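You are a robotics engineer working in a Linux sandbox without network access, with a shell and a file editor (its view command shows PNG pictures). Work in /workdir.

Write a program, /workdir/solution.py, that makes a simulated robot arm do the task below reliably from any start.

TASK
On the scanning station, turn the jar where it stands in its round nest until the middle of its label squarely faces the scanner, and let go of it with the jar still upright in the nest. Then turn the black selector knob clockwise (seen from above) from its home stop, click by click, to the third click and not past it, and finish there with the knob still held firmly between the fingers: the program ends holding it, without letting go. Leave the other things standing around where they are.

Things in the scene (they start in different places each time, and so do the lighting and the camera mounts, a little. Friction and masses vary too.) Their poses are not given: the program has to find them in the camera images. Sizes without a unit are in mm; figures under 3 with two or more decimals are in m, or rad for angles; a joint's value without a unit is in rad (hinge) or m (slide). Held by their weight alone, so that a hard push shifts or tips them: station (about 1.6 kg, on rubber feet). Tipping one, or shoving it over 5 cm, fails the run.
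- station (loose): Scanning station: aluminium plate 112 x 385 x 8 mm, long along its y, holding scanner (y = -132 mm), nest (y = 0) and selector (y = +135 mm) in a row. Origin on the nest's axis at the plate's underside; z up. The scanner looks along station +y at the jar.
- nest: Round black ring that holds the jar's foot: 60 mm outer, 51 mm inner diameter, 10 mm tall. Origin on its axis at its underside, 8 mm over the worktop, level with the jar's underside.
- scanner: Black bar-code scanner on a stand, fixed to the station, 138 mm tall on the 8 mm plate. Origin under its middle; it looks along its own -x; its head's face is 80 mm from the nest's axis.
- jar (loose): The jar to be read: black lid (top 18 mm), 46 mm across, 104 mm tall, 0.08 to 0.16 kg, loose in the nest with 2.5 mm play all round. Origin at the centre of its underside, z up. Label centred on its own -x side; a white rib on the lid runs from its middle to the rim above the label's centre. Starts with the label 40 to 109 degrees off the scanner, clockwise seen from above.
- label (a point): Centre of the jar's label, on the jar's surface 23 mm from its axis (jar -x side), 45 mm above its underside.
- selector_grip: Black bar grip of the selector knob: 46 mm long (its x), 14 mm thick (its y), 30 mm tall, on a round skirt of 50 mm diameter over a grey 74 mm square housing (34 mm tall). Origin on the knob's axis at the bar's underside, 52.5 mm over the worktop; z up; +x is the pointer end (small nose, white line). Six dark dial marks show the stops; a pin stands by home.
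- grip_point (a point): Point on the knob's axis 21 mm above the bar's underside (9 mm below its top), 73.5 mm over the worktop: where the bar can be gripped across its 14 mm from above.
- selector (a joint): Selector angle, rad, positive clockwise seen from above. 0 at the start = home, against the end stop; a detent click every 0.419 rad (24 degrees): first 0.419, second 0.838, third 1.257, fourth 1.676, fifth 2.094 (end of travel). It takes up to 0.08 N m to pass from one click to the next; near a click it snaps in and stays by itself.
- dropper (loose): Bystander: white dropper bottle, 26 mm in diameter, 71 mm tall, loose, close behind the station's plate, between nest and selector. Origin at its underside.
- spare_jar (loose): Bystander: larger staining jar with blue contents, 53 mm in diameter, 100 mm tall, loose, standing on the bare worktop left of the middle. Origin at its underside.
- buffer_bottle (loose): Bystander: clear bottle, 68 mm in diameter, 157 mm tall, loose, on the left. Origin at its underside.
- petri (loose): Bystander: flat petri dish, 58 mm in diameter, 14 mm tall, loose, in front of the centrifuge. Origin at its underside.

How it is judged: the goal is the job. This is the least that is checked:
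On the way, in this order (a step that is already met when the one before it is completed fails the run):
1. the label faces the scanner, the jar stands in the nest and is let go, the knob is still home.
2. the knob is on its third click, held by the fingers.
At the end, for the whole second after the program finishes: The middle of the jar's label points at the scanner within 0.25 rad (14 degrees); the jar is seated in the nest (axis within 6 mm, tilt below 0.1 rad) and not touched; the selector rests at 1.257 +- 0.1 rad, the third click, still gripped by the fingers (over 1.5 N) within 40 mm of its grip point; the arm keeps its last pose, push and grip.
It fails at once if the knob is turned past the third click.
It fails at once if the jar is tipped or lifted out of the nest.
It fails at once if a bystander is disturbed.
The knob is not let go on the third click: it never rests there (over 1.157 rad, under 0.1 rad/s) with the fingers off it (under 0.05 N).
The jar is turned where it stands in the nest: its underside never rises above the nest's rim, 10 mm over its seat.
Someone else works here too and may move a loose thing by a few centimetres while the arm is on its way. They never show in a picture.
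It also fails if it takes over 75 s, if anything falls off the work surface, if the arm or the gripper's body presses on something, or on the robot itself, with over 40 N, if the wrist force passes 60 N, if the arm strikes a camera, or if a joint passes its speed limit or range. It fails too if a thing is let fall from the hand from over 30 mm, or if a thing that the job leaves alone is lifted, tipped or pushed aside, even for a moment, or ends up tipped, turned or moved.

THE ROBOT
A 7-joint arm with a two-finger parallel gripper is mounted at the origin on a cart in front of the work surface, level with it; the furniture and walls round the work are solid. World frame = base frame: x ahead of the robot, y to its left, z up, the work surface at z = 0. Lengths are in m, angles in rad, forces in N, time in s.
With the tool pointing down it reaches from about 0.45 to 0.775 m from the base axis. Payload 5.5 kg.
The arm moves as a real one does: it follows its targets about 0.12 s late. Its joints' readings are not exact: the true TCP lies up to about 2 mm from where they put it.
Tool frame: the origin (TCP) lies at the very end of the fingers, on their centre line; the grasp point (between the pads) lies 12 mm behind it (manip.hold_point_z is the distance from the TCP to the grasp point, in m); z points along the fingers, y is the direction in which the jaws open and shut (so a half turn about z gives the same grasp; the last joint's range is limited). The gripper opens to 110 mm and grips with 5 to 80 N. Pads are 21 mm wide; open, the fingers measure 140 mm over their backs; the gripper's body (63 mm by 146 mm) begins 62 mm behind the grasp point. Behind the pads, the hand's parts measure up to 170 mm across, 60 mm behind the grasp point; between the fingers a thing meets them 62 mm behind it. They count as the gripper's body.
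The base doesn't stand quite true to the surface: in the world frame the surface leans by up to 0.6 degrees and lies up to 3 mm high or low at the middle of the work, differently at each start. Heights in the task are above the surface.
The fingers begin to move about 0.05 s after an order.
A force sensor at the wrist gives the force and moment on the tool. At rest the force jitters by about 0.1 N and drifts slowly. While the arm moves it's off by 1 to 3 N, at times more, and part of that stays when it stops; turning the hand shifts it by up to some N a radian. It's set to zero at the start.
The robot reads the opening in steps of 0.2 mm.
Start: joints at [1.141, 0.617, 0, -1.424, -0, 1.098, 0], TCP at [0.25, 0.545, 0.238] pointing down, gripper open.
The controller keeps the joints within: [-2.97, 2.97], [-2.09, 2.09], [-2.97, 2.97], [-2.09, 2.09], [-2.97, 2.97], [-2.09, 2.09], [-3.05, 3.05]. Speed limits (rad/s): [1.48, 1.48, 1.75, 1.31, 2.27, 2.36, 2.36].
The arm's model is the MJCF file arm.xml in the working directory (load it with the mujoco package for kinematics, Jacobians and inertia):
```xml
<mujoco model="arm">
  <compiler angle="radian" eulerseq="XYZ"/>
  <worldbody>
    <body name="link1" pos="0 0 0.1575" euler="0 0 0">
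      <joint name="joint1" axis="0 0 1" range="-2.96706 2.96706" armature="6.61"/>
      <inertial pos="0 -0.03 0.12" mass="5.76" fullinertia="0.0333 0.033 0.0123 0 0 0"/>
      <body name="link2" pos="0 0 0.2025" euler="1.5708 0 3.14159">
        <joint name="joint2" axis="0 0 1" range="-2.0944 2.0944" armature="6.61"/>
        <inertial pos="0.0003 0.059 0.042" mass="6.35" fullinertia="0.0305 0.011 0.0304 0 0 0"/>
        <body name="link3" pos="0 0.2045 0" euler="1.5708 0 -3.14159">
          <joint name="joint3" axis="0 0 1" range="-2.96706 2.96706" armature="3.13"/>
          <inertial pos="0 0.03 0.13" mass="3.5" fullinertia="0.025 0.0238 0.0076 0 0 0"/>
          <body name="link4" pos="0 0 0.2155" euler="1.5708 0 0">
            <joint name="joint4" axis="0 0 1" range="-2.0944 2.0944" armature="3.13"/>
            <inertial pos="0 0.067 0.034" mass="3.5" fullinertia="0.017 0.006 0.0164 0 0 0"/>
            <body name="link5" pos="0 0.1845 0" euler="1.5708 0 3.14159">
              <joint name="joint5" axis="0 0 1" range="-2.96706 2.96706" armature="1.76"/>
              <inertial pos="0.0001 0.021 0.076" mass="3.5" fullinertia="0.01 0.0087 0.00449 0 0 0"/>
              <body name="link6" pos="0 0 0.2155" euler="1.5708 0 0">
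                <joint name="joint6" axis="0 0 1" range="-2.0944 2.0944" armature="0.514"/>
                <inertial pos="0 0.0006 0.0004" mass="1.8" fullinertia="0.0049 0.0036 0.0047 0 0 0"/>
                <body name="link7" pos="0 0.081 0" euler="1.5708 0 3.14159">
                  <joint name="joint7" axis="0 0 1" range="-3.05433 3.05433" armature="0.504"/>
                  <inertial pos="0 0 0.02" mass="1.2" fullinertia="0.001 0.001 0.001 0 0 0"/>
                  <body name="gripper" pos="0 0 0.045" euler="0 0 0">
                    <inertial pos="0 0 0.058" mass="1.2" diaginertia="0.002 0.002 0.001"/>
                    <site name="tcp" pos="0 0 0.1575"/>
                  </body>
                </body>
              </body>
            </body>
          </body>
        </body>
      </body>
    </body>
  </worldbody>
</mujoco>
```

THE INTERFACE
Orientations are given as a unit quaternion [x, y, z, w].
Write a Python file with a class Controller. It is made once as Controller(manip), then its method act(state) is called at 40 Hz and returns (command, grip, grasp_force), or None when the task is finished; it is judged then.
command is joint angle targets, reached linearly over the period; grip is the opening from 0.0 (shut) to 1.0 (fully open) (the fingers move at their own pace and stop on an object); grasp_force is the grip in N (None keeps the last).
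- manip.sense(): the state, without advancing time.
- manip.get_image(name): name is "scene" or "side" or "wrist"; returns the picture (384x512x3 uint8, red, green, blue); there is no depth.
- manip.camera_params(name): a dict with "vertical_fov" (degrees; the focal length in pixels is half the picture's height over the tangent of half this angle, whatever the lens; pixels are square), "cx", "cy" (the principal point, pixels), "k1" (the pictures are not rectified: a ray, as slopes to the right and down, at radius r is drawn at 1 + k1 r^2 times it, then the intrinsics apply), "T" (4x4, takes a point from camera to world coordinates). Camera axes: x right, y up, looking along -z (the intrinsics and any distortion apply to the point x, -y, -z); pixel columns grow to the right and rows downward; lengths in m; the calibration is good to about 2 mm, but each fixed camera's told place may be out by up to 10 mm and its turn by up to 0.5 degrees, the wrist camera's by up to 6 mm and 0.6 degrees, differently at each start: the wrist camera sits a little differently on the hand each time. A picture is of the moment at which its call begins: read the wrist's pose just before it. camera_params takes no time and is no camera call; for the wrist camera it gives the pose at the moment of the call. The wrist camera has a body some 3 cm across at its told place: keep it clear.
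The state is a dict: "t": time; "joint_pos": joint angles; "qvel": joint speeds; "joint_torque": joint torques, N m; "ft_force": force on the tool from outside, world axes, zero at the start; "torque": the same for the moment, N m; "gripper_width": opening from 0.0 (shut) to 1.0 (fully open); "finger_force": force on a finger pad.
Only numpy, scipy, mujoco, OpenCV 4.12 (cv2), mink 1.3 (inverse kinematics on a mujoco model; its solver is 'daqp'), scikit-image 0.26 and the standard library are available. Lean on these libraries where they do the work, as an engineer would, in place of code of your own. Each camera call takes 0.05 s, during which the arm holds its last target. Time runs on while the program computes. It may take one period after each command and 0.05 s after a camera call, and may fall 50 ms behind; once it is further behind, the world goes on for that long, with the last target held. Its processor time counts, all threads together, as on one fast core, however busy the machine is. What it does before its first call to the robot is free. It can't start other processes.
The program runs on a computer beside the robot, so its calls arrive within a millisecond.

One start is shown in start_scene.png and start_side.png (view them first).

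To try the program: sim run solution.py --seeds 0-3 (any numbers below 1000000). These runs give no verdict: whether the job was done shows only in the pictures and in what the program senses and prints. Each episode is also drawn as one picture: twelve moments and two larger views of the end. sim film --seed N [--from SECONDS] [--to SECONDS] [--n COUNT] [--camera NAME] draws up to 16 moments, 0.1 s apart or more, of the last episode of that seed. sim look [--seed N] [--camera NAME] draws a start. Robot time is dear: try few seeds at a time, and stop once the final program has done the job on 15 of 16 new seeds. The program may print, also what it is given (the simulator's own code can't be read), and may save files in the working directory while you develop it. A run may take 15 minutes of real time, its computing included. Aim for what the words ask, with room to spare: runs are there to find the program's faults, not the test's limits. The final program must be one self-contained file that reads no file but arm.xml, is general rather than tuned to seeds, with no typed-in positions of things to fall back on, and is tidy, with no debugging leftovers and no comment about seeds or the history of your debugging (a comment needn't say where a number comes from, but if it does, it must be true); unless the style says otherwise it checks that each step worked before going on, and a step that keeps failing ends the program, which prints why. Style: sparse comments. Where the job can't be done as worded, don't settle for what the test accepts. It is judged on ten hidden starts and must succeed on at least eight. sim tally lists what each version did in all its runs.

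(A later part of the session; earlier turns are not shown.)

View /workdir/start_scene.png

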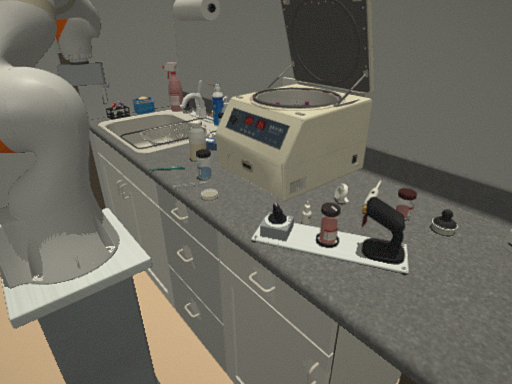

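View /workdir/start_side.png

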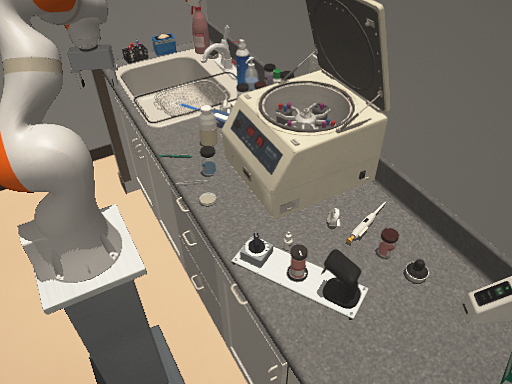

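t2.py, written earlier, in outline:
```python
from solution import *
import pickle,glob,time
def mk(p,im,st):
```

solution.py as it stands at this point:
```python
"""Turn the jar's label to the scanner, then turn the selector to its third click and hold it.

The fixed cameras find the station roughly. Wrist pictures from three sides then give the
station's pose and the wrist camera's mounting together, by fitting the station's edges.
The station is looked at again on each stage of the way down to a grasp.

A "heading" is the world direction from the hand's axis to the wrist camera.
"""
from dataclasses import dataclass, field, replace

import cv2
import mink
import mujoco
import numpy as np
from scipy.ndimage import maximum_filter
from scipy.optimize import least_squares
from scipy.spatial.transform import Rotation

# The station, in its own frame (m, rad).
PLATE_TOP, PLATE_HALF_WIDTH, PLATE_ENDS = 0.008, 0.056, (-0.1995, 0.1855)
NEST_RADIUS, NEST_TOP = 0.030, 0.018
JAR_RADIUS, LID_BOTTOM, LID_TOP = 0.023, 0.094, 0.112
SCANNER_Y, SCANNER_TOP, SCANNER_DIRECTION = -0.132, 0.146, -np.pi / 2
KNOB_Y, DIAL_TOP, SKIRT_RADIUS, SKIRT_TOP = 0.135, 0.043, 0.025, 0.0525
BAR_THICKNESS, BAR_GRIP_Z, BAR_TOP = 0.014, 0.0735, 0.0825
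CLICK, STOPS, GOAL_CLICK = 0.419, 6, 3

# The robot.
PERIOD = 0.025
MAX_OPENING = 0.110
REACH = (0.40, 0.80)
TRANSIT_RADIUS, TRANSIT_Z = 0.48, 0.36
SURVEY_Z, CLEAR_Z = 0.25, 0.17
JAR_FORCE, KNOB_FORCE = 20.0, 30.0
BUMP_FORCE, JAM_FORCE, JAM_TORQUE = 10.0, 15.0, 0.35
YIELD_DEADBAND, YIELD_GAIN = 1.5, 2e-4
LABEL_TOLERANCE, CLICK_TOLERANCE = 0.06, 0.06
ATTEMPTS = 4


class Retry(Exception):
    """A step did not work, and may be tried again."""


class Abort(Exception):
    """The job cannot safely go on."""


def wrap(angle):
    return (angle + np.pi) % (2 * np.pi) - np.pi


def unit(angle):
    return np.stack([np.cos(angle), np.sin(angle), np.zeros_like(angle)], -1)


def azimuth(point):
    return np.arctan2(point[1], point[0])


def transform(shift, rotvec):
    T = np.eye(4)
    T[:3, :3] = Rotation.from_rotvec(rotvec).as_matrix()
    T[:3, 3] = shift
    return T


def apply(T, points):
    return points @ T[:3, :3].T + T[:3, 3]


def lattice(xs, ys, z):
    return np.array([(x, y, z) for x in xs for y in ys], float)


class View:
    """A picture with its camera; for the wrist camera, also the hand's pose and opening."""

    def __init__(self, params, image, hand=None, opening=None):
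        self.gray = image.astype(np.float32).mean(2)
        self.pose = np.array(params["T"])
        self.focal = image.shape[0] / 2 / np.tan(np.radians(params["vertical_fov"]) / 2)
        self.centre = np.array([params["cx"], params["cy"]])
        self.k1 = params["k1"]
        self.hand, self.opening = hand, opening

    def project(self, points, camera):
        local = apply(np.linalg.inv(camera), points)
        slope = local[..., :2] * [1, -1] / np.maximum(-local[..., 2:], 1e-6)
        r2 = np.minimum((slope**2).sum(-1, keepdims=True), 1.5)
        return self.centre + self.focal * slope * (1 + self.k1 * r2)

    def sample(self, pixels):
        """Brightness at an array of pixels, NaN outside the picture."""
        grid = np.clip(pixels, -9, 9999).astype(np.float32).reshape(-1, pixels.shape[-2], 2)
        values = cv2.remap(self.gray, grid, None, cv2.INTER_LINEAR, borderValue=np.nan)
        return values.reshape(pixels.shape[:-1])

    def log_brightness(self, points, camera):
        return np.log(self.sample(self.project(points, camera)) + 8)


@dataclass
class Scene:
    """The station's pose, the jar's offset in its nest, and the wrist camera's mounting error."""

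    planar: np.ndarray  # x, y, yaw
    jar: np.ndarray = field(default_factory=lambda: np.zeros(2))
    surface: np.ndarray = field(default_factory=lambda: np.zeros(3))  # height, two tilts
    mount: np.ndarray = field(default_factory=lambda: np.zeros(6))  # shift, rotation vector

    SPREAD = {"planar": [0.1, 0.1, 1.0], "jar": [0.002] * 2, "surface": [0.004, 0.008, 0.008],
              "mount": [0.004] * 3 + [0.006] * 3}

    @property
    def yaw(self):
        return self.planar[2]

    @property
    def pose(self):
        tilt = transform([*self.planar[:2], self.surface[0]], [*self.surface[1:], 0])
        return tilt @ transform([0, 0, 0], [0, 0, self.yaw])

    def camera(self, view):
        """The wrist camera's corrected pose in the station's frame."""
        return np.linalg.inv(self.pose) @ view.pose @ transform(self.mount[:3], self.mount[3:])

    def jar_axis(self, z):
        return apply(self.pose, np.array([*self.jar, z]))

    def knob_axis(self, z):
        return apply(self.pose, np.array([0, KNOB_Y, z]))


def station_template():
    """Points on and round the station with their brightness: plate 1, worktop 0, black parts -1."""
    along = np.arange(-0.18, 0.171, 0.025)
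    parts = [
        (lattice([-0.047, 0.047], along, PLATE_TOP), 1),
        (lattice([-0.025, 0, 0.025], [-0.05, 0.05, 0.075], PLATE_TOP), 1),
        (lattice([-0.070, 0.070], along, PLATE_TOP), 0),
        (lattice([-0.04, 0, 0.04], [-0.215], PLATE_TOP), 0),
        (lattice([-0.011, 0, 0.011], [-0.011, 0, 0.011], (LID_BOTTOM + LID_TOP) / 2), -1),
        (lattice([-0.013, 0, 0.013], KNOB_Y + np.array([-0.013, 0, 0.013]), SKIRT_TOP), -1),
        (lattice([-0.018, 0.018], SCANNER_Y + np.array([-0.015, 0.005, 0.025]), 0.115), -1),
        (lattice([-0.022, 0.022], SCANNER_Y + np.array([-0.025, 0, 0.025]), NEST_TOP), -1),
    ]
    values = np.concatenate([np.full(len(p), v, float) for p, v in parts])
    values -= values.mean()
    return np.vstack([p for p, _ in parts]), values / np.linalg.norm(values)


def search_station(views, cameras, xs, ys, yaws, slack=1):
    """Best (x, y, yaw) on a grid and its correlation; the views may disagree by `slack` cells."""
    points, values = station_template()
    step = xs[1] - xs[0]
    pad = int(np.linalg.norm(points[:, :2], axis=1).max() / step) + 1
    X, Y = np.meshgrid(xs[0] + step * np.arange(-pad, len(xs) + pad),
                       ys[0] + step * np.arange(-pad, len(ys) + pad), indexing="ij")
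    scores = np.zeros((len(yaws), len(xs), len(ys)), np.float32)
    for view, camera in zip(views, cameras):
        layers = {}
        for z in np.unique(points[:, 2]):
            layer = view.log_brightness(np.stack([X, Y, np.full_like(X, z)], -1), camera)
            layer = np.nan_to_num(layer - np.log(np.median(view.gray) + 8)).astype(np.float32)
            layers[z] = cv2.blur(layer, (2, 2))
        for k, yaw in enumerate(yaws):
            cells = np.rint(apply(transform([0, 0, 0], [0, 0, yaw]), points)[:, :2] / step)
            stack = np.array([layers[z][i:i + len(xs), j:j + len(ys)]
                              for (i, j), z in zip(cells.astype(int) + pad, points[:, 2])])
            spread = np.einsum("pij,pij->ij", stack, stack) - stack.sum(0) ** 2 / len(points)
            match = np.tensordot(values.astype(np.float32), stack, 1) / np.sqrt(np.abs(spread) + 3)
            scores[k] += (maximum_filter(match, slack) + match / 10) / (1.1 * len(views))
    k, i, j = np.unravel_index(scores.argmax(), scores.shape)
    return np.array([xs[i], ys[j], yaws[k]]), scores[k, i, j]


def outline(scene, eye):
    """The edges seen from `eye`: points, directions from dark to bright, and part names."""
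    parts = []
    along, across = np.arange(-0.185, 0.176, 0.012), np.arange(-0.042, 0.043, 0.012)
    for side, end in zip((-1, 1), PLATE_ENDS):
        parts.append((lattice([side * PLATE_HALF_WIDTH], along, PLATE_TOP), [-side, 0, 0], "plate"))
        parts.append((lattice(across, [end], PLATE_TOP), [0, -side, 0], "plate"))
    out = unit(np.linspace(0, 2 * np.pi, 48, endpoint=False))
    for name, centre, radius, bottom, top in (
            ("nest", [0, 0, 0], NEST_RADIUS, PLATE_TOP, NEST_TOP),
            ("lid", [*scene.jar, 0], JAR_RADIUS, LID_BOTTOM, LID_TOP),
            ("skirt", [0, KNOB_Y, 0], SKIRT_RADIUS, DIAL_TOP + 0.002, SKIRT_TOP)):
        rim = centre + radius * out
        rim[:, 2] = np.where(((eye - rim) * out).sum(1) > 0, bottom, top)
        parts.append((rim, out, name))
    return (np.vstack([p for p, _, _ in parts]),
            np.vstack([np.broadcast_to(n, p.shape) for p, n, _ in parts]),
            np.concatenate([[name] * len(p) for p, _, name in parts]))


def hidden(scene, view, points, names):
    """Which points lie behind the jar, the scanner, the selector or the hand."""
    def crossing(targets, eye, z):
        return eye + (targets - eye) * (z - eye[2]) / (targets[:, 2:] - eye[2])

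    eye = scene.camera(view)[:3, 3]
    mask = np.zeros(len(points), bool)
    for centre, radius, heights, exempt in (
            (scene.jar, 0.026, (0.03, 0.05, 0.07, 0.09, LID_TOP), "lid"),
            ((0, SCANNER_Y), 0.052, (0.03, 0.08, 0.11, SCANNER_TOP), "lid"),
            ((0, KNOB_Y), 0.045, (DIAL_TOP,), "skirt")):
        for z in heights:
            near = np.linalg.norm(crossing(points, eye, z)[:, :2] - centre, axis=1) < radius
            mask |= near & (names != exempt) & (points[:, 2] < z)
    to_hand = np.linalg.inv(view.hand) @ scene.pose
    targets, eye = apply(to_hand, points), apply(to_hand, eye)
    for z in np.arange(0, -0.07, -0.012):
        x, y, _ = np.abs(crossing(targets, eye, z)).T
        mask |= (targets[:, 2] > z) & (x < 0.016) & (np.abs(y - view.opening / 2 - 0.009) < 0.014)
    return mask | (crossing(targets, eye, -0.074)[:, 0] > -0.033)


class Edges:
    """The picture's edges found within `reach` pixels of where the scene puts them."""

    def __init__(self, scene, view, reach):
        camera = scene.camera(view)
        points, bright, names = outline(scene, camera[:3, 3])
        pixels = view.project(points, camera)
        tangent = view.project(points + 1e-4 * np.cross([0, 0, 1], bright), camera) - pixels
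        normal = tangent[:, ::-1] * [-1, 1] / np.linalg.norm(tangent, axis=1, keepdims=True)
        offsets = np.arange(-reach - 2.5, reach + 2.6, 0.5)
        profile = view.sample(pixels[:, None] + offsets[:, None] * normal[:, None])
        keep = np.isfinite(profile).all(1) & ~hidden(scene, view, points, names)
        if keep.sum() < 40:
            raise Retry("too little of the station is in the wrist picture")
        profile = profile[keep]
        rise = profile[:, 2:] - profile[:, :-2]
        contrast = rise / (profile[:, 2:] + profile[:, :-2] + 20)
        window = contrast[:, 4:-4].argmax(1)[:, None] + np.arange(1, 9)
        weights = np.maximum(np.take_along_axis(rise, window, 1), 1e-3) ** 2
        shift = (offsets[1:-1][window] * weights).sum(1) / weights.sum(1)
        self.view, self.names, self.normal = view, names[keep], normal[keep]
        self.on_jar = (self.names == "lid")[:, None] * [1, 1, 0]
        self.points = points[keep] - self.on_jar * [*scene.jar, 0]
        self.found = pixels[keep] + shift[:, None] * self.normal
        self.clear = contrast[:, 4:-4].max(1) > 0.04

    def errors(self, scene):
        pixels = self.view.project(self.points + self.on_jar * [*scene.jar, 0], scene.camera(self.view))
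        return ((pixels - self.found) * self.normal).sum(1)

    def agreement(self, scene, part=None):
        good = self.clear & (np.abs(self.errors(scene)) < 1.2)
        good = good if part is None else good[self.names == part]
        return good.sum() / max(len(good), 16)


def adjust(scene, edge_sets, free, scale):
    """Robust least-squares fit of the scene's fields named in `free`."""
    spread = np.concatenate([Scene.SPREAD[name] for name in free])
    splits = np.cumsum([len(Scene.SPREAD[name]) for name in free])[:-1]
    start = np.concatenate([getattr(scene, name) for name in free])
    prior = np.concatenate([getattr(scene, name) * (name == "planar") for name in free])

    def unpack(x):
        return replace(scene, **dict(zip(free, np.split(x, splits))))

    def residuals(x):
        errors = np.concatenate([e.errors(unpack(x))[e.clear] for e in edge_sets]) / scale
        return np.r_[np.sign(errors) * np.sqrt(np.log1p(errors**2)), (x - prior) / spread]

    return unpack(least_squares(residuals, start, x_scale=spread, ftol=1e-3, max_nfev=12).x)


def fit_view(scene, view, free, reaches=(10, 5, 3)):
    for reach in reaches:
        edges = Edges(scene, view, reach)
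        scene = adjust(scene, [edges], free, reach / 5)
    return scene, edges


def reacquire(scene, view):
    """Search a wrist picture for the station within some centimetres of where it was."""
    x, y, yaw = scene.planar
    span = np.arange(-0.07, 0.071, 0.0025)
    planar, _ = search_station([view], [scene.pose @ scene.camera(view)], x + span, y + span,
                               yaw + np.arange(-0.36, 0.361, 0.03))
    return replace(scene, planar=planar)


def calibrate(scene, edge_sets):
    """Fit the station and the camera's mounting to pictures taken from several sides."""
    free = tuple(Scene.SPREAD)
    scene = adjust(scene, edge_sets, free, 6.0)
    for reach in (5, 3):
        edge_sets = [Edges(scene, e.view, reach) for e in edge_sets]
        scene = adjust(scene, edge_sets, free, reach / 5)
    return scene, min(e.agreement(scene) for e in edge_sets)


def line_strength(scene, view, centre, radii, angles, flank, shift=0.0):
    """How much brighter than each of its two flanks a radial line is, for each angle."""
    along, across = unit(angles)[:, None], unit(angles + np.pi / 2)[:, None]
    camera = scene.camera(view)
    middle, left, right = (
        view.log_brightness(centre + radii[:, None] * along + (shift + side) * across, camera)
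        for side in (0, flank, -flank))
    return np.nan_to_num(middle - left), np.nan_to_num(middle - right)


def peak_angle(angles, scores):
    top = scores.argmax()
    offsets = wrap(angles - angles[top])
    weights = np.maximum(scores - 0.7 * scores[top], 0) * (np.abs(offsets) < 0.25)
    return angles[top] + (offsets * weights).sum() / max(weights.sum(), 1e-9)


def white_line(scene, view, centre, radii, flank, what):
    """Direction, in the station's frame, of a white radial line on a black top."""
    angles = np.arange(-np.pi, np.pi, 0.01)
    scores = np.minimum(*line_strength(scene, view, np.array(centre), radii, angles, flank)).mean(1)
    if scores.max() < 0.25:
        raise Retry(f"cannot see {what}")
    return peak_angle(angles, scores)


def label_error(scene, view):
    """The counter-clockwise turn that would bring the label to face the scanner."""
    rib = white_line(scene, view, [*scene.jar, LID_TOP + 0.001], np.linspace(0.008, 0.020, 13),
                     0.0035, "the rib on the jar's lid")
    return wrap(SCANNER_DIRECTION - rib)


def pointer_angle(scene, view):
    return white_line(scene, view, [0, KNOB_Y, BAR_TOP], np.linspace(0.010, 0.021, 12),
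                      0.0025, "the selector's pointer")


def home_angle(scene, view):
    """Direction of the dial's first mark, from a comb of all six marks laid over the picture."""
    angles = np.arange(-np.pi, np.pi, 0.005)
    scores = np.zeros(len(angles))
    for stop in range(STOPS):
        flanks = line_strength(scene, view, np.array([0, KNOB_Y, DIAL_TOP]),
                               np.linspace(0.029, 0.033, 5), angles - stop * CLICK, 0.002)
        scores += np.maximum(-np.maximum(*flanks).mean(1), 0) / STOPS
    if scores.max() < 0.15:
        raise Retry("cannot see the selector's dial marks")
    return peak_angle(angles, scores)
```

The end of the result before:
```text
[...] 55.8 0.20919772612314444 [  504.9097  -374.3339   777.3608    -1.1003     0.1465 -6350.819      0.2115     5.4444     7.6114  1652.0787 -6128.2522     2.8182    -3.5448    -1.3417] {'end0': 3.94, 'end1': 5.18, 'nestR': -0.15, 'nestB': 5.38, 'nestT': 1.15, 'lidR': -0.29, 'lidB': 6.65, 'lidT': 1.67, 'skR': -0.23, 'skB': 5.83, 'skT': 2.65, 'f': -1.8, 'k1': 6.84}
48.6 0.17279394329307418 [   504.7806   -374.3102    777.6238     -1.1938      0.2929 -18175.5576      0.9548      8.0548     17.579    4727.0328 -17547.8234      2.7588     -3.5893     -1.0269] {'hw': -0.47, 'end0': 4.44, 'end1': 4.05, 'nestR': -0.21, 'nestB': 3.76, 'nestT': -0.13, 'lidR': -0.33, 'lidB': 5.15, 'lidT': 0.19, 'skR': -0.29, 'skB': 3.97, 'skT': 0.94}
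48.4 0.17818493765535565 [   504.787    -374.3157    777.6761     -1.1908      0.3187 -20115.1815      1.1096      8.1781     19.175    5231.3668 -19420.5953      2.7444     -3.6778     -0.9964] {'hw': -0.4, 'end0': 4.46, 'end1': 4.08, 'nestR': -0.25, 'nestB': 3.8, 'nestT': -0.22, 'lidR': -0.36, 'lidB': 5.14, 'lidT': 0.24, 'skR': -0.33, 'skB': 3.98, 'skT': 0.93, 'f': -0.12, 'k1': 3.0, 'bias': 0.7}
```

```bash
cd /workdir; python - <<'E'
s=open('solution.py').read()
a=s.index("# The station, in its own"); b=s.index("# The robot.")
s=s[:a]+'''# The station in its own frame (m, rad); outlines are as they show in the wrist pictures.
PLATE_TOP, PLATE_HALF_WIDTH, PLATE_ENDS = 0.008, 0.0555, (-0.195, 0.1895)
NEST_RADIUS, NEST_BOTTOM, NEST_TOP = 0.0298, 0.012, 0.018
LID_RADIUS, LID_BOTTOM, LID_TOP, LID_GRIP_Z = 0.0227, 0.099, 0.112, 0.104
SCANNER_Y, SCANNER_TOP, SCANNER_DIRECTION = -0.132, 0.146, -np.pi / 2
KNOB_Y, DIAL_TOP = 0.135, 0.044
SKIRT_RADIUS, SKIRT_BOTTOM, SKIRT_TOP = 0.0247, 0.049, 0.053
BAR_THICKNESS, BAR_GRIP_Z, BAR_TOP = 0.014, 0.0735, 0.083
CLICK, STOPS, GOAL_CLICK = 0.419, 6, 3

'''+s[b:]
s=s.replace("NEST_RADIUS, PLATE_TOP, NEST_TOP","NEST_RADIUS, NEST_BOTTOM, NEST_TOP").replace("JAR_RADIUS","LID_RADIUS").replace("DIAL_TOP + 0.002","SKIRT_BOTTOM")
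s=s.replace("(LID_BOTTOM + LID_TOP) / 2","LID_GRIP_Z")
open('solution.py','w').write(s)
E
cat > t4.py <<'E'
from t2 import *
import solution as S
V=[mk(*x[1:]) for x in o[3:12]]
s0=Scene(np.array([.508,-.38,.7]))
E=[]
for v in (V[1],V[3]):
    s1,e=fit_view(reacquire(s0,v),v,tuple(Scene.SPREAD));E.append(e)
s,a=calibrate(s1,E);print(s,a)
s1,e=fit_view(s,V[4],('planar',));print(s1.planar)
s,a=calibrate(s,E+[e]);print(s,a)
for v in V:
    s1,e=fit_view(s,v,('planar','jar'));er=e.errors(s1)
    print(s1.jar_axis(.1)*1e3,s1.knob_axis(.07)*1e3,round(s1.yaw,4),round(e.agreement(s1),2),{str(k):round(float(np.median(er[e.names==k])),2) for k in np.unique(e.names)})
    for fn in (label_error,pointer_angle):
        try: print('   ',fn.__name__,round(fn(s1,v),3),end='')
        except Retry as x: print('   ',x,end='')
    for z in (.042,.044,.046,.048):
        S.DIAL_TOP=z
        try: print('  ',round(home_angle(s1,v),3),end='')
        except Retry as x: pass
    print()
out=[]
for z in (.042,.044,.046,.083):
  row=[]
  for k in (0,1,6,7,8):
    v=V[k];s1,e=fit_view(s,v,('planar','jar'))
    Y,X=np.meshgrid(np.arange(-.04,.04,.00025),np.arange(-.04,.04,.00025));P=np.stack([X,Y+.135,X*0+z],-1)
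    g=np.nan_to_num(v.sample(v.project(P,s1.camera(v))));g=cv2.cvtColor((255*(g/255)**.6).astype('uint8'),cv2.COLOR_GRAY2BGR)
    for r in (100,116,132): cv2.circle(g,(160,160),r,(0,0,255))
    for j in range(6):a=.628-j*.419;cv2.line(g,(160,160),(int(160+160*np.sin(a)),int(160+160*np.cos(a))),(0,255,0))
    row.append(g)
  out.append(np.hstack(row))
cv2.imwrite('m.png',np.vstack(out))
E
python t4.py
```

View /workdir/m.png

```text
Scene(planar=array([ 0.5048, -0.3743,  0.778 ]), jar=array([-0.0009,  0.0005]), surface=array([-0.0009,  0.0036,  0.0073]), mount=array([ 0.0024,  0.0016,  0.0014,  0.0019, -0.0036, -0.0005])) 0.9325842696629213
[ 0.5047 -0.3744  0.7778]
Scene(planar=array([ 0.5048, -0.3743,  0.7779]), jar=array([-0.001 ,  0.0004]), surface=array([-0.001 ,  0.0034,  0.0079]), mount=array([ 0.0023,  0.0016,  0.0014,  0.0018, -0.004 , -0.0007])) 0.9325842696629213
[ 504.3858 -374.8018   99.0356] [ 410.3953 -278.068    70.106 ] 0.7775 0.91 {'lid': -0.12, 'nest': -0.01, 'plate': -0.47, 'skirt': -0.13}
    cannot see the rib on the jar's lid    pointer_angle 0.641   0.64   0.635   0.63   0.625
[ 504.5352 -374.9589   99.0364] [ 410.6247 -278.3035   70.106 ] 0.7773 0.94 {'lid': 0.09, 'nest': -0.0, 'plate': -0.03, 'skirt': -0.03}
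    label_error 1.414    pointer_angle 0.686   1.094   0.649   0.631   0.618
[ 504.4338 -374.9089   99.0363] [ 410.5054 -278.1181   70.1065] 0.7785 0.95 {'lid': 0.1, 'nest': 0.06, 'plate': 0.05, 'skirt': -0.06}
    label_error 1.412    pointer_angle 0.654   0.685   0.242   0.637   0.613
[ 504.5682 -375.0249   99.0366] [ 410.5795 -278.4433   70.1065] 0.7785 0.94 {'lid': 0.03, 'nest': 0.1, 'plate': 0.11, 'skirt': -0.12}
    label_error 1.415    pointer_angle 0.654   0.293   0.677   0.644   0.192
[ 504.5553 -375.0626   99.0354] [ 410.5155 -278.3372   70.1062] 0.7778 0.98 {'lid': -0.04, 'nest': 0.09, 'plate': 0.01}
    label_error 1.478    cannot see the selector's pointer   -0.545   0.249   -0.201   0.615
[ 504.523  -375.1223   99.0359] [ 410.4304 -278.5429   70.1066] 0.7788 0.98 {'lid': 0.07, 'nest': -0.0, 'plate': 0.03}
    label_error 1.485    cannot see the selector's pointer
[ 504.6038 -374.7244   99.0366] [ 410.6571 -278.16     70.1061] 0.7776 0.96 {'lid': 0.08, 'nest': -0.07, 'plate': -0.17, 'skirt': -0.06}
    cannot see the rib on the jar's lid    pointer_angle 0.66   0.662   0.646   0.634   0.621
[ 505.5309 -374.5786   99.0295] [ 410.6315 -278.2328   70.1059] 0.7771 0.86 {'nest': -0.13, 'plate': -0.2, 'skirt': -0.09}
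    cannot see the rib on the jar's lid    pointer_angle 0.672   1.09   0.65   0.634   0.618
[ 503.6687 -374.9608   99.0426] [ 410.5179 -278.2525   70.1063] 0.7781 0.92 {'lid': -0.01, 'nest': -0.09, 'plate': 0.03, 'skirt': -0.01}
    cannot see the rib on the jar's lid    pointer_angle 0.6   -0.17   0.23   0.215   0.62
```

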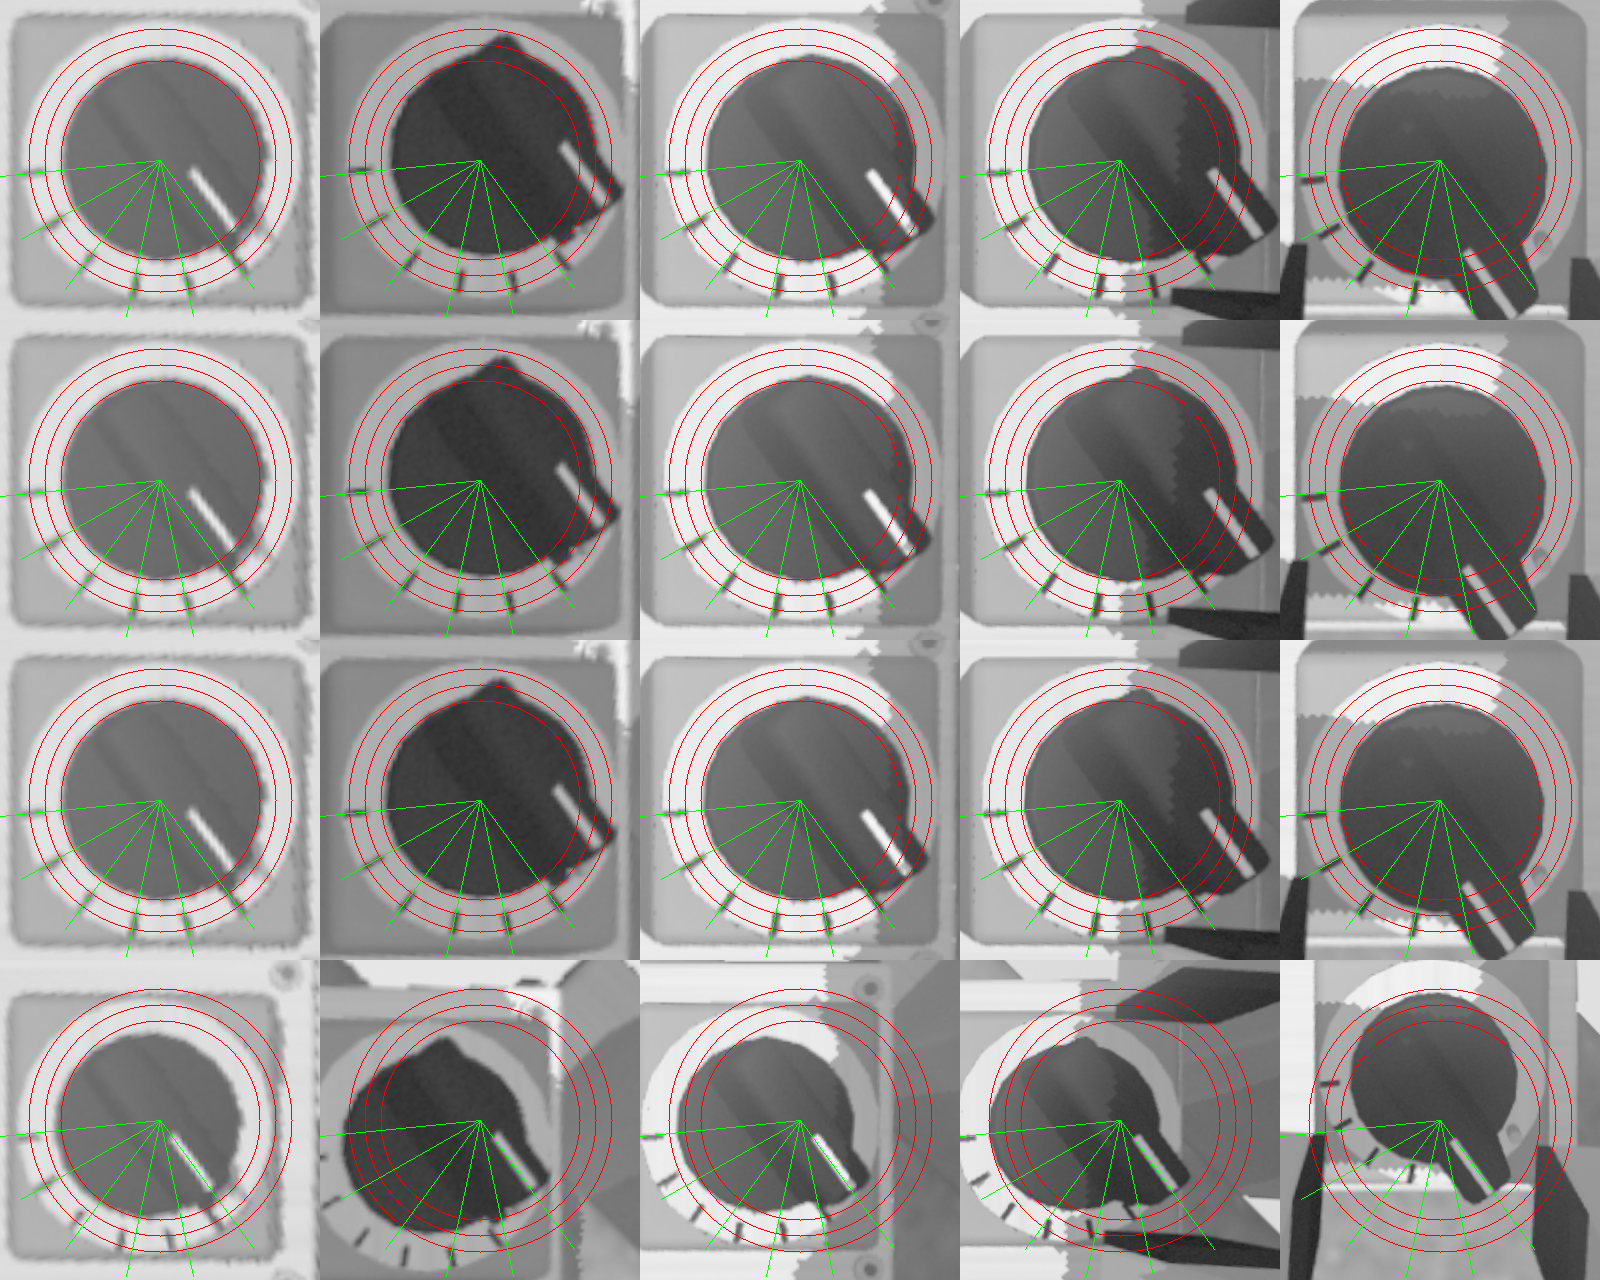

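```bash
cd /workdir; python - <<'E'
s=open('solution.py').read()
s=s.replace("KNOB_Y, DIAL_TOP = 0.135, 0.044","KNOB_Y, DIAL_TOP = 0.135, 0.0465")
s=s.replace("LID_RADIUS, LID_BOTTOM, LID_TOP, LID_GRIP_Z = 0.0227, 0.099, 0.112, 0.104","LID_RADIUS, LID_BOTTOM, LID_TOP, LID_GRIP_Z, RIB_TOP = 0.0227, 0.099, 0.112, 0.104, 0.115")
s=s.replace("BAR_THICKNESS, BAR_GRIP_Z, BAR_TOP = 0.014, 0.0735, 0.083","BAR_THICKNESS, BAR_GRIP_Z, BAR_TOP, POINTER_TOP = 0.014, 0.0735, 0.0825, 0.0845")
s=s.replace("LID_TOP + 0.001","RIB_TOP").replace("[0, KNOB_Y, BAR_TOP]","[0, KNOB_Y, POINTER_TOP]")
s=s.replace("flank, shift=0.0)","flank)").replace("(shift + side) * across","side * across")
a=s.index("def home_angle")
s=s[:a]+'''def home_angle(scene, view):
    """Direction of the dial's first mark, by laying a comb over the marks near the pointer."""
    angles = pointer_angle(scene, view) + np.arange(-0.15, 0.15, 0.004)
    scores = np.zeros(len(angles))
    for stop in range(STOPS):
        flanks = line_strength(scene, view, np.array([0, KNOB_Y, DIAL_TOP]),
                               np.linspace(0.029, 0.033, 5), angles - stop * CLICK, 0.002)
        scores += np.maximum(-np.maximum(*flanks).mean(1), 0) / STOPS
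    if scores.max() < 0.15:
        raise Retry("cannot see the selector's dial marks")
    return peak_angle(angles, scores)


class Arm:
    """Motions with the hand pointing down. Each is a generator that yields once a period."""

    def __init__(self):
        model = mujoco.MjModel.from_xml_path("arm.xml")
        self.command, self.measured = mink.Configuration(model), mink.Configuration(model)
        self.reach_task = mink.FrameTask("tcp", "site", 1.0, 1.0)
        self.elbow_task = mink.PostureTask(model, [0, 0, 0.1, 0, 0, 0, 0])
        self.elbow_task.set_target(np.zeros(model.nq))
        self.opening, self.grip_force = MAX_OPENING, JAR_FORCE
        self.state = self.position = self.heading = None
        self.wrenches = deque(maxlen=6)
        self.free_readings = []
        self.drift, self.zero = np.zeros((3, 6)), np.zeros(6)

    def update(self, state):
        self.state = state
        self.wrenches.append(np.r_[state["ft_force"], state["torque"]])
        if self.position is None:
            self.command.update(state["joint_pos"])
            hand = self.hand_pose(state)
            self.position, self.heading = hand[:3, 3], azimuth(-hand[:3, 0])

    def hand_pose(self, state):
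        self.measured.update(state["joint_pos"])
        return self.measured.get_transform_frame_to_world("tcp", "site").as_matrix()

    @property
    def width(self):
        return self.state["gripper_width"] * MAX_OPENING

    def tare(self):
        """Zero the wrist sensor in free air, and learn how its zero changes with the heading."""
        def basis(h):
            return [1, np.cos(h), np.sin(h)]

        reading = np.mean(self.wrenches, 0)
        self.free_readings.append((basis(self.heading), reading))
        A, b = map(np.array, zip(*self.free_readings))
        self.drift = np.linalg.solve(A.T @ A + 0.01 * np.eye(3), A.T @ b)
        self.zero = reading - basis(self.heading) @ self.drift

    def load(self):
        """The outside force and moment on the hand."""
        bias = self.zero + [1, np.cos(self.heading), np.sin(self.heading)] @ self.drift
        return np.mean(self.wrenches, 0) - bias

    def aim(self, position, heading):
        x, z = -unit(heading), np.array([0, 0, -1.0])
        rotation = mink.SO3.from_matrix(np.column_stack([x, np.cross(z, x), z]))
        self.reach_task.set_target(mink.SE3.from_rotation_and_translation(rotation, position))
        for _ in range(2):
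            step = mink.solve_ik(self.command, [self.reach_task, self.elbow_task], 1.0, "daqp", 1e-8)
            self.command.integrate_inplace(step, 1.0)
        if np.linalg.norm(self.reach_task.compute_error(self.command)) > 0.005:
            raise Abort("the arm cannot reach the pose it needs")
        self.position, self.heading = position, heading

    def move(self, position, heading, speed=0.3, force_limit=TRAVEL_FORCE):
        """Move along an arc round the base, then come to rest."""
        def polar(p, h):
            return np.array([np.hypot(p[0], p[1]), azimuth(p), p[2], h])

        start = polar(self.position, self.heading)
        change = polar(position, azimuth(position) + wrap(heading - azimuth(position))) - start
        seconds = max(np.hypot(change[0], change[2]) / speed, abs(change[1]) / BASE_SPEED,
                      abs(change[1] - change[3]) / WRIST_SPEED, 0.2)
        for share in smooth_steps(seconds):
            radius, bearing, z, h = start + share * change
            self.aim(radius * unit(bearing) + [0, 0, z], h)
            yield
            if np.linalg.norm(self.load()[:3]) > force_limit:
                raise Retry("the hand bumped into something")
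        yield from self.wait(SETTLE_TIME)

    def rise(self, z):
        if self.position[2] < z:
            yield from self.move(np.r_[self.position[:2], z], self.heading, 0.2, np.inf)

    @staticmethod
    def wait(seconds):
        for _ in range(round(seconds / PERIOD)):
            yield

    def comply(self, heading):
        """One period with a thing in hand, giving way to the force it puts on the hand."""
        load = self.load()
        if np.linalg.norm(load[:3]) > JAM_FORCE or abs(load[5]) > JAM_TORQUE:
            raise Retry("the thing in the hand is jammed")
        excess = load[:3] - np.clip(load[:3], -YIELD_DEADBAND, YIELD_DEADBAND)
        self.aim(self.position + YIELD_GAIN * PERIOD * excess, heading)
        yield

    def twist(self, angle, speed):
        """Turn the held thing counter-clockwise by `angle`, then come to rest."""
        start = self.heading
        for share in smooth_steps(max(abs(angle) / speed, 0.2)):
            yield from self.comply(start + share * angle)
        for _ in self.wait(SETTLE_TIME):
            yield from self.comply(self.heading)

    def grasp(self, thickness, force):
        self.grip_force = force
        for self.opening in np.arange(self.width, thickness - 0.004, -JAW_SPEED * PERIOD):
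            yield from self.comply(self.heading)
        self.opening = 0.0
        for _ in self.wait(0.5):
            yield from self.comply(self.heading)
        if not self.holds(thickness):
            raise Retry(f"the grasp failed: fingers {self.width * 1000:.1f} mm apart")

    def holds(self, thickness):
        return abs(self.width - thickness) < 0.003 and self.state["finger_force"] > self.grip_force / 3

    def release(self):
        if self.opening < self.width - 0.002:
            start = self.width
            for self.opening in np.arange(start, start + JAW_CLEARANCE, JAW_SPEED * PERIOD):
                yield
            yield from self.wait(0.25)
            if self.width < start + JAW_CLEARANCE / 2:
                raise Abort("the fingers do not open")


class Controller:
    def __init__(self, manip):
        self.manip = manip
        self.arm = Arm()
        self.scene = None
        self.surveyed = False
        self.home = None
        self.job = self.run()

    def act(self, state):
        self.arm.update(state)
        try:
            next(self.job)
        except StopIteration:
            return None
        except (Retry, Abort) as reason:
            print(f"Stopped: {reason}")
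            return None
        return self.arm.command.q, self.arm.opening / MAX_OPENING, self.arm.grip_force

    def run(self):
        yield from self.attempt("turning the jar", self.turn_jar)
        yield from self.attempt("taking hold of the selector", self.grasp_selector)
        for click in range(1, GOAL_CLICK + 1):
            angle = yield from self.turn_selector(click)
        print(f"Done: holding the selector on click {GOAL_CLICK}, at {angle:.3f} rad")

    def attempt(self, name, step):
        """Do a step; if it fails, back away and find the station afresh."""
        for _ in range(ATTEMPTS):
            try:
                if not self.surveyed:
                    yield from self.survey()
                return (yield from step())
            except Retry as reason:
                print(f"Trouble {name}: {reason}")
                self.surveyed = False
                yield from self.arm.release()
                yield from self.arm.rise(CLEAR_Z)
        raise Abort(f"{name} failed {ATTEMPTS} times")

    def wrist_view(self):
        state = self.manip.sense()
        return View(self.manip.camera_params("wrist"), self.manip.get_image("wrist"),
                    self.arm.hand_pose(state), state["gripper_width"] * MAX_OPENING)

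    def find_roughly(self):
        views = [View(self.manip.camera_params(name), self.manip.get_image(name))
                 for name in ("scene", "side")]
        planar, score = search_station(views, [view.pose for view in views],
                                       np.arange(0.2, REACH, 0.007), np.arange(-REACH, REACH, 0.007),
                                       np.arange(-np.pi, np.pi, 0.08), slack=3)
        if score > 0.55:
            self.scene = Scene(planar)
        elif self.scene is None:
            raise Retry("the fixed cameras do not show the station")

    def survey(self):
        """Find the station, and calibrate the wrist camera on it from three sides."""
        arm = self.arm
        self.find_roughly()
        bearing = azimuth(self.scene.planar)
        if abs(bearing - azimuth(arm.position)) > 0.35:
            for b in (azimuth(arm.position), bearing):
                yield from arm.move(TRANSIT_RADIUS * unit(b) + [0, 0, TRANSIT_Z], b)
                arm.tare()
        arm.opening = MAX_OPENING
        edge_sets = []
        for side in (0, np.pi):
            yield from arm.move(self.scene.jar_axis(SURVEY_Z), self.scene.yaw + side)
            arm.tare()
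            view = self.wrist_view()
            self.scene, edges = fit_view(reacquire(self.scene, view), view, tuple(Scene.SPREAD))
            if edges.agreement(self.scene) < MIN_AGREEMENT:
                raise Retry("the wrist camera does not show the station")
            edge_sets.append(edges)
        self.scene = calibrate(self.scene, edge_sets)
        yield from arm.move(self.scene.jar_axis(CLEAR_Z), self.scene.yaw + SCANNER_DIRECTION)
        arm.tare()
        self.scene = calibrate(self.scene, edge_sets + [Edges(self.scene, self.wrist_view(), 5)])
        self.surveyed = True

    def look(self, part):
        """Refine the scene from a new wrist picture, checking that the station has stayed put."""
        view = self.wrist_view()
        scene, edges = fit_view(self.scene, view, ("planar", "jar") if part == "lid" else ("planar",))
        shift = max(np.linalg.norm(scene.jar_axis(0) - self.scene.jar_axis(0)) * (part == "lid"),
                    np.linalg.norm(scene.knob_axis(0) - self.scene.knob_axis(0)))
        if shift > 0.005 or min(edges.agreement(scene), edges.agreement(scene, part)) < MIN_AGREEMENT:
            raise Retry("the station is not where it was")
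        self.scene = scene
        return view

    def descend(self, part, axis, direction, top, grip_z):
        """Lower the open hand round a part, looking again above it and at the grasp."""
        tip_z = grip_z - self.manip.hold_point_z
        for z in (top + 0.015, tip_z):
            yield from self.arm.move(axis(self.scene, z), self.scene.yaw + direction, 0.12, BUMP_FORCE)
            self.look(part)
            self.arm.tare()
        target = axis(self.scene, tip_z)
        if np.linalg.norm(target - self.arm.position) > 0.0006:
            yield from self.arm.move(target, self.scene.yaw + direction, 0.05, BUMP_FORCE)

    def turn_jar(self):
        arm = self.arm
        view = self.look("lid")
        turn = label_error(self.scene, view)
        for _ in range(ATTEMPTS):
            if abs(turn) < LABEL_TOLERANCE:
                break
            # Half the turn either side of square to the scanner keeps the fingers furthest from it.
            direction = SCANNER_DIRECTION - turn / 2
            arm.opening = 2 * LID_RADIUS + JAW_CLEARANCE
            yield from arm.move(self.scene.jar_axis(LID_TOP + 0.03), self.scene.yaw + direction)
            view = self.look("lid")
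            arm.tare()
            turn = label_error(self.scene, view)
            yield from self.descend("lid", Scene.jar_axis, direction, LID_TOP, LID_GRIP_Z)
            yield from arm.grasp(2 * LID_RADIUS, JAR_FORCE)
            yield from arm.twist(turn, JAR_TURN_SPEED)
            yield from arm.release()
            yield from arm.rise(self.scene.jar_axis(LID_TOP + 0.03)[2])
            view = self.look("lid")
            turn = label_error(self.scene, view)
        if abs(turn) >= LABEL_TOLERANCE:
            raise Abort(f"the label stays {turn:.2f} rad off the scanner")
        if np.linalg.norm(self.scene.jar) > 0.005:
            raise Abort("the jar does not stand upright in its nest")
        print(f"The label faces the scanner within {abs(turn):.3f} rad")

    def grasp_selector(self):
        arm = self.arm
        yield from arm.move(self.scene.knob_axis(CLEAR_Z - 0.02), self.scene.yaw)
        arm.opening = BAR_THICKNESS + JAW_CLEARANCE
        view = self.look("skirt")
        arm.tare()
        if self.home is None:
            self.home = home_angle(self.scene, view)
        # With the camera on the pointer's side, the pointer stays in sight while the bar is held.
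        click = round(self.selector_angle(view) / CLICK)
        if click != 0:
            raise Abort("the selector has left its home stop")
        yield from arm.move(self.scene.knob_axis(LID_TOP + 0.015), self.scene.yaw + self.home)
        view = self.look("skirt")
        arm.tare()
        self.home = home_angle(self.scene, view)
        yield from self.descend("skirt", Scene.knob_axis, self.home, BAR_TOP, BAR_GRIP_Z)
        yield from arm.grasp(BAR_THICKNESS, KNOB_FORCE)

    def selector_angle(self, view):
        return wrap(self.home - pointer_angle(self.scene, view))

    def turn_selector(self, click):
        """Turn on by one click and read the pointer. The bar is never let go from here on."""
        turn = wrap(self.scene.yaw + self.home - click * CLICK - self.arm.heading)
        for _ in range(ATTEMPTS):
            yield from self.arm.twist(turn, KNOB_TURN_SPEED)
            if not self.arm.holds(BAR_THICKNESS):
                raise Abort("the selector has slipped from the fingers")
            view = self.look("skirt")
            angle = self.selector_angle(view)
            if abs(angle - click * CLICK) < CLICK_TOLERANCE:
                return angle
            turn = np.clip(angle - click * CLICK, -CLICK_TOLERANCE / 2, CLICK_TOLERANCE / 2)
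        raise Abort(f"the selector stays at {angle:.2f} rad instead of click {click}")
'''
s=s.replace("from dataclasses","from collections import deque\nfrom dataclasses")
a=s.index("# The robot."); b=s.index("class Retry")
s=s[:a]+'''# The robot (m, rad, s, N); speeds are peak speeds.
PERIOD, SETTLE_TIME = 0.025, 0.35
MAX_OPENING, JAW_CLEARANCE, JAW_SPEED = 0.110, 0.024, 0.04
REACH = 0.8
TRANSIT_RADIUS, TRANSIT_Z, SURVEY_Z, CLEAR_Z = 0.48, 0.36, 0.25, 0.18
BASE_SPEED, WRIST_SPEED, JAR_TURN_SPEED, KNOB_TURN_SPEED = 1.0, 1.7, 0.9, 0.6
JAR_FORCE, KNOB_FORCE = 20.0, 30.0
TRAVEL_FORCE, BUMP_FORCE, JAM_FORCE, JAM_TORQUE = 25.0, 9.0, 15.0, 0.4
YIELD_DEADBAND, YIELD_GAIN = 1.5, 2e-4

MIN_AGREEMENT = 0.55
LABEL_TOLERANCE, CLICK_TOLERANCE = 0.07, 0.06
ATTEMPTS = 4


'''+s[b:]
s=s.replace('''class View:''','''def smooth_steps(seconds_at_peak_speed):
    """A minimum-jerk ramp to 1, one value a period."""
    count = int(np.ceil(1.875 * seconds_at_peak_speed / PERIOD))
    t = np.arange(1, count + 1) / count
    return t**3 * (10 - 15 * t + 6 * t**2)


class View:''')
s=s.replace('''    return scene, min(e.agreement(scene) for e in edge_sets)
''','''    if min(e.agreement(scene) for e in edge_sets) < MIN_AGREEMENT or np.any(
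            np.abs(scene.mount) > 3 * np.array(Scene.SPREAD["mount"])):
        raise Retry("the wrist pictures disagree about where the station is")
    return scene
''')
open('solution.py','w').write(s)
E
mkdir -p rec; cat > devtail.py <<'E'

import pickle, os, time
_C=Controller
class Controller(_C):
    def __init__(s,m):
        s.log=[];s.shots=[];s.notes=[];s.fixed=[]
        class M:
            hold_point_z=m.hold_point_z;sense=m.sense;camera_params=m.camera_params
            def get_image(_,n):
                st=m.sense();p=m.camera_params(n);im=m.get_image(n);s.shots.append([n,p,im,st,None]);return im
        super().__init__(M())
    def say(s,*a): print(f"{s.arm.state['t']:5.1f}",*a)
    def find_roughly(s):
        super().find_roughly();s.say('rough',s.scene.planar.round(3))
    def survey(s):
        yield from super().survey()
        s.say('survey',*[(getattr(s.scene,k)*1e3).round(1) for k in Scene.SPREAD])
    def look(s,part):
        v=super().look(part);s.shots[-1][4]=s.scene.__dict__.copy();e=Edges(s.scene,v,3)
        ax=s.scene.jar_axis(.1) if part=='lid' else s.scene.knob_axis(.07)
        try: a=label_error(s.scene,v) if part=='lid' else pointer_angle(s.scene,v)
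        except Retry: a=np.nan
        s.say(part,'z%.0f'%(s.arm.position[2]*1e3),(ax[:2]*1e3).round(1),'hand',((v.hand[:2,3]-ax[:2])*1e3).round(1),'yaw %.3f ag %.2f %.2f ang %.3f'%(s.scene.yaw,e.agreement(s.scene),e.agreement(s.scene,part),a),'home',s.home and round(s.home,3))
        return v
    def act(s,st):
        r=super().act(st);a=s.arm
        s.log.append(np.r_[st['t'],a.load(),a.position,a.heading,a.width,st['finger_force'],a.opening,st['ft_force'],st['torque'],st['joint_pos']])
        if r is None:
            L=np.array(s.log);h=L[:,12]>3
            if h.any(): print('held: max |F|',abs(L[h,1:4]).max(0).round(1),'max Tz',abs(L[h,6]).max().round(3),'free max F',np.linalg.norm(L[~h&(L[:,9]<.16),1:4],axis=1).max().round(1),'final grip',L[-1,11:13].round(4))
            f=f'rec/{int(time.time())}_{os.getpid()}.pkl';print(f);pickle.dump((L,s.shots),open(f,'wb'))
        return r
E
cat solution.py devtail.py > dev.py; sim run dev.py --seeds 1
```

```text
seed 1: stopped at 0.00 s: the program stopped with an error, or used up its computing time (0.0 s)
  peaks (forces smoothed over 0.04 s; joint_speed as a share of its limit): {'wrist_N': 0.0, 'joint_speed': 0.0}
  printed:
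    Traceback (most recent call last):
      File "/workdir/dev.py", line 679, in act
        r=super().act(st);a=s.arm
      File "/workdir/dev.py", line 500, in act
        next(self.job)
        ~~~~^^^^^^^^^^
      File "/workdir/dev.py", line 509, in run
        yield from self.attempt("turning the jar", self.turn_jar)
      File "/workdir/dev.py", line 520, in attempt
        yield from self.survey()
      File "/workdir/dev.py", line 669, in survey
        yield from super().survey()
      File "/workdir/dev.py", line 548, in survey
        self.find_roughly()
        ~~~~~~~~~~~~~~~~~^^
      File "/workdir/dev.py", line 667, in find_roughly
        super().find_roughly();s.say('rough',s.scene.planar.round(3))
        ~~~~~~~~~~~~~~~~~~~~^^
      File "/workdir/dev.py", line 535, in find_roughly
        views = [View(self.manip.camera_params(name), self.manip.get_image(name))
                      ~~~~~~~~~~~~~~~~~~~~~~~~^^^^^^
    TypeError: make.<locals>.<lambda>() takes 1 positional argument but 2 were given
1 run
```

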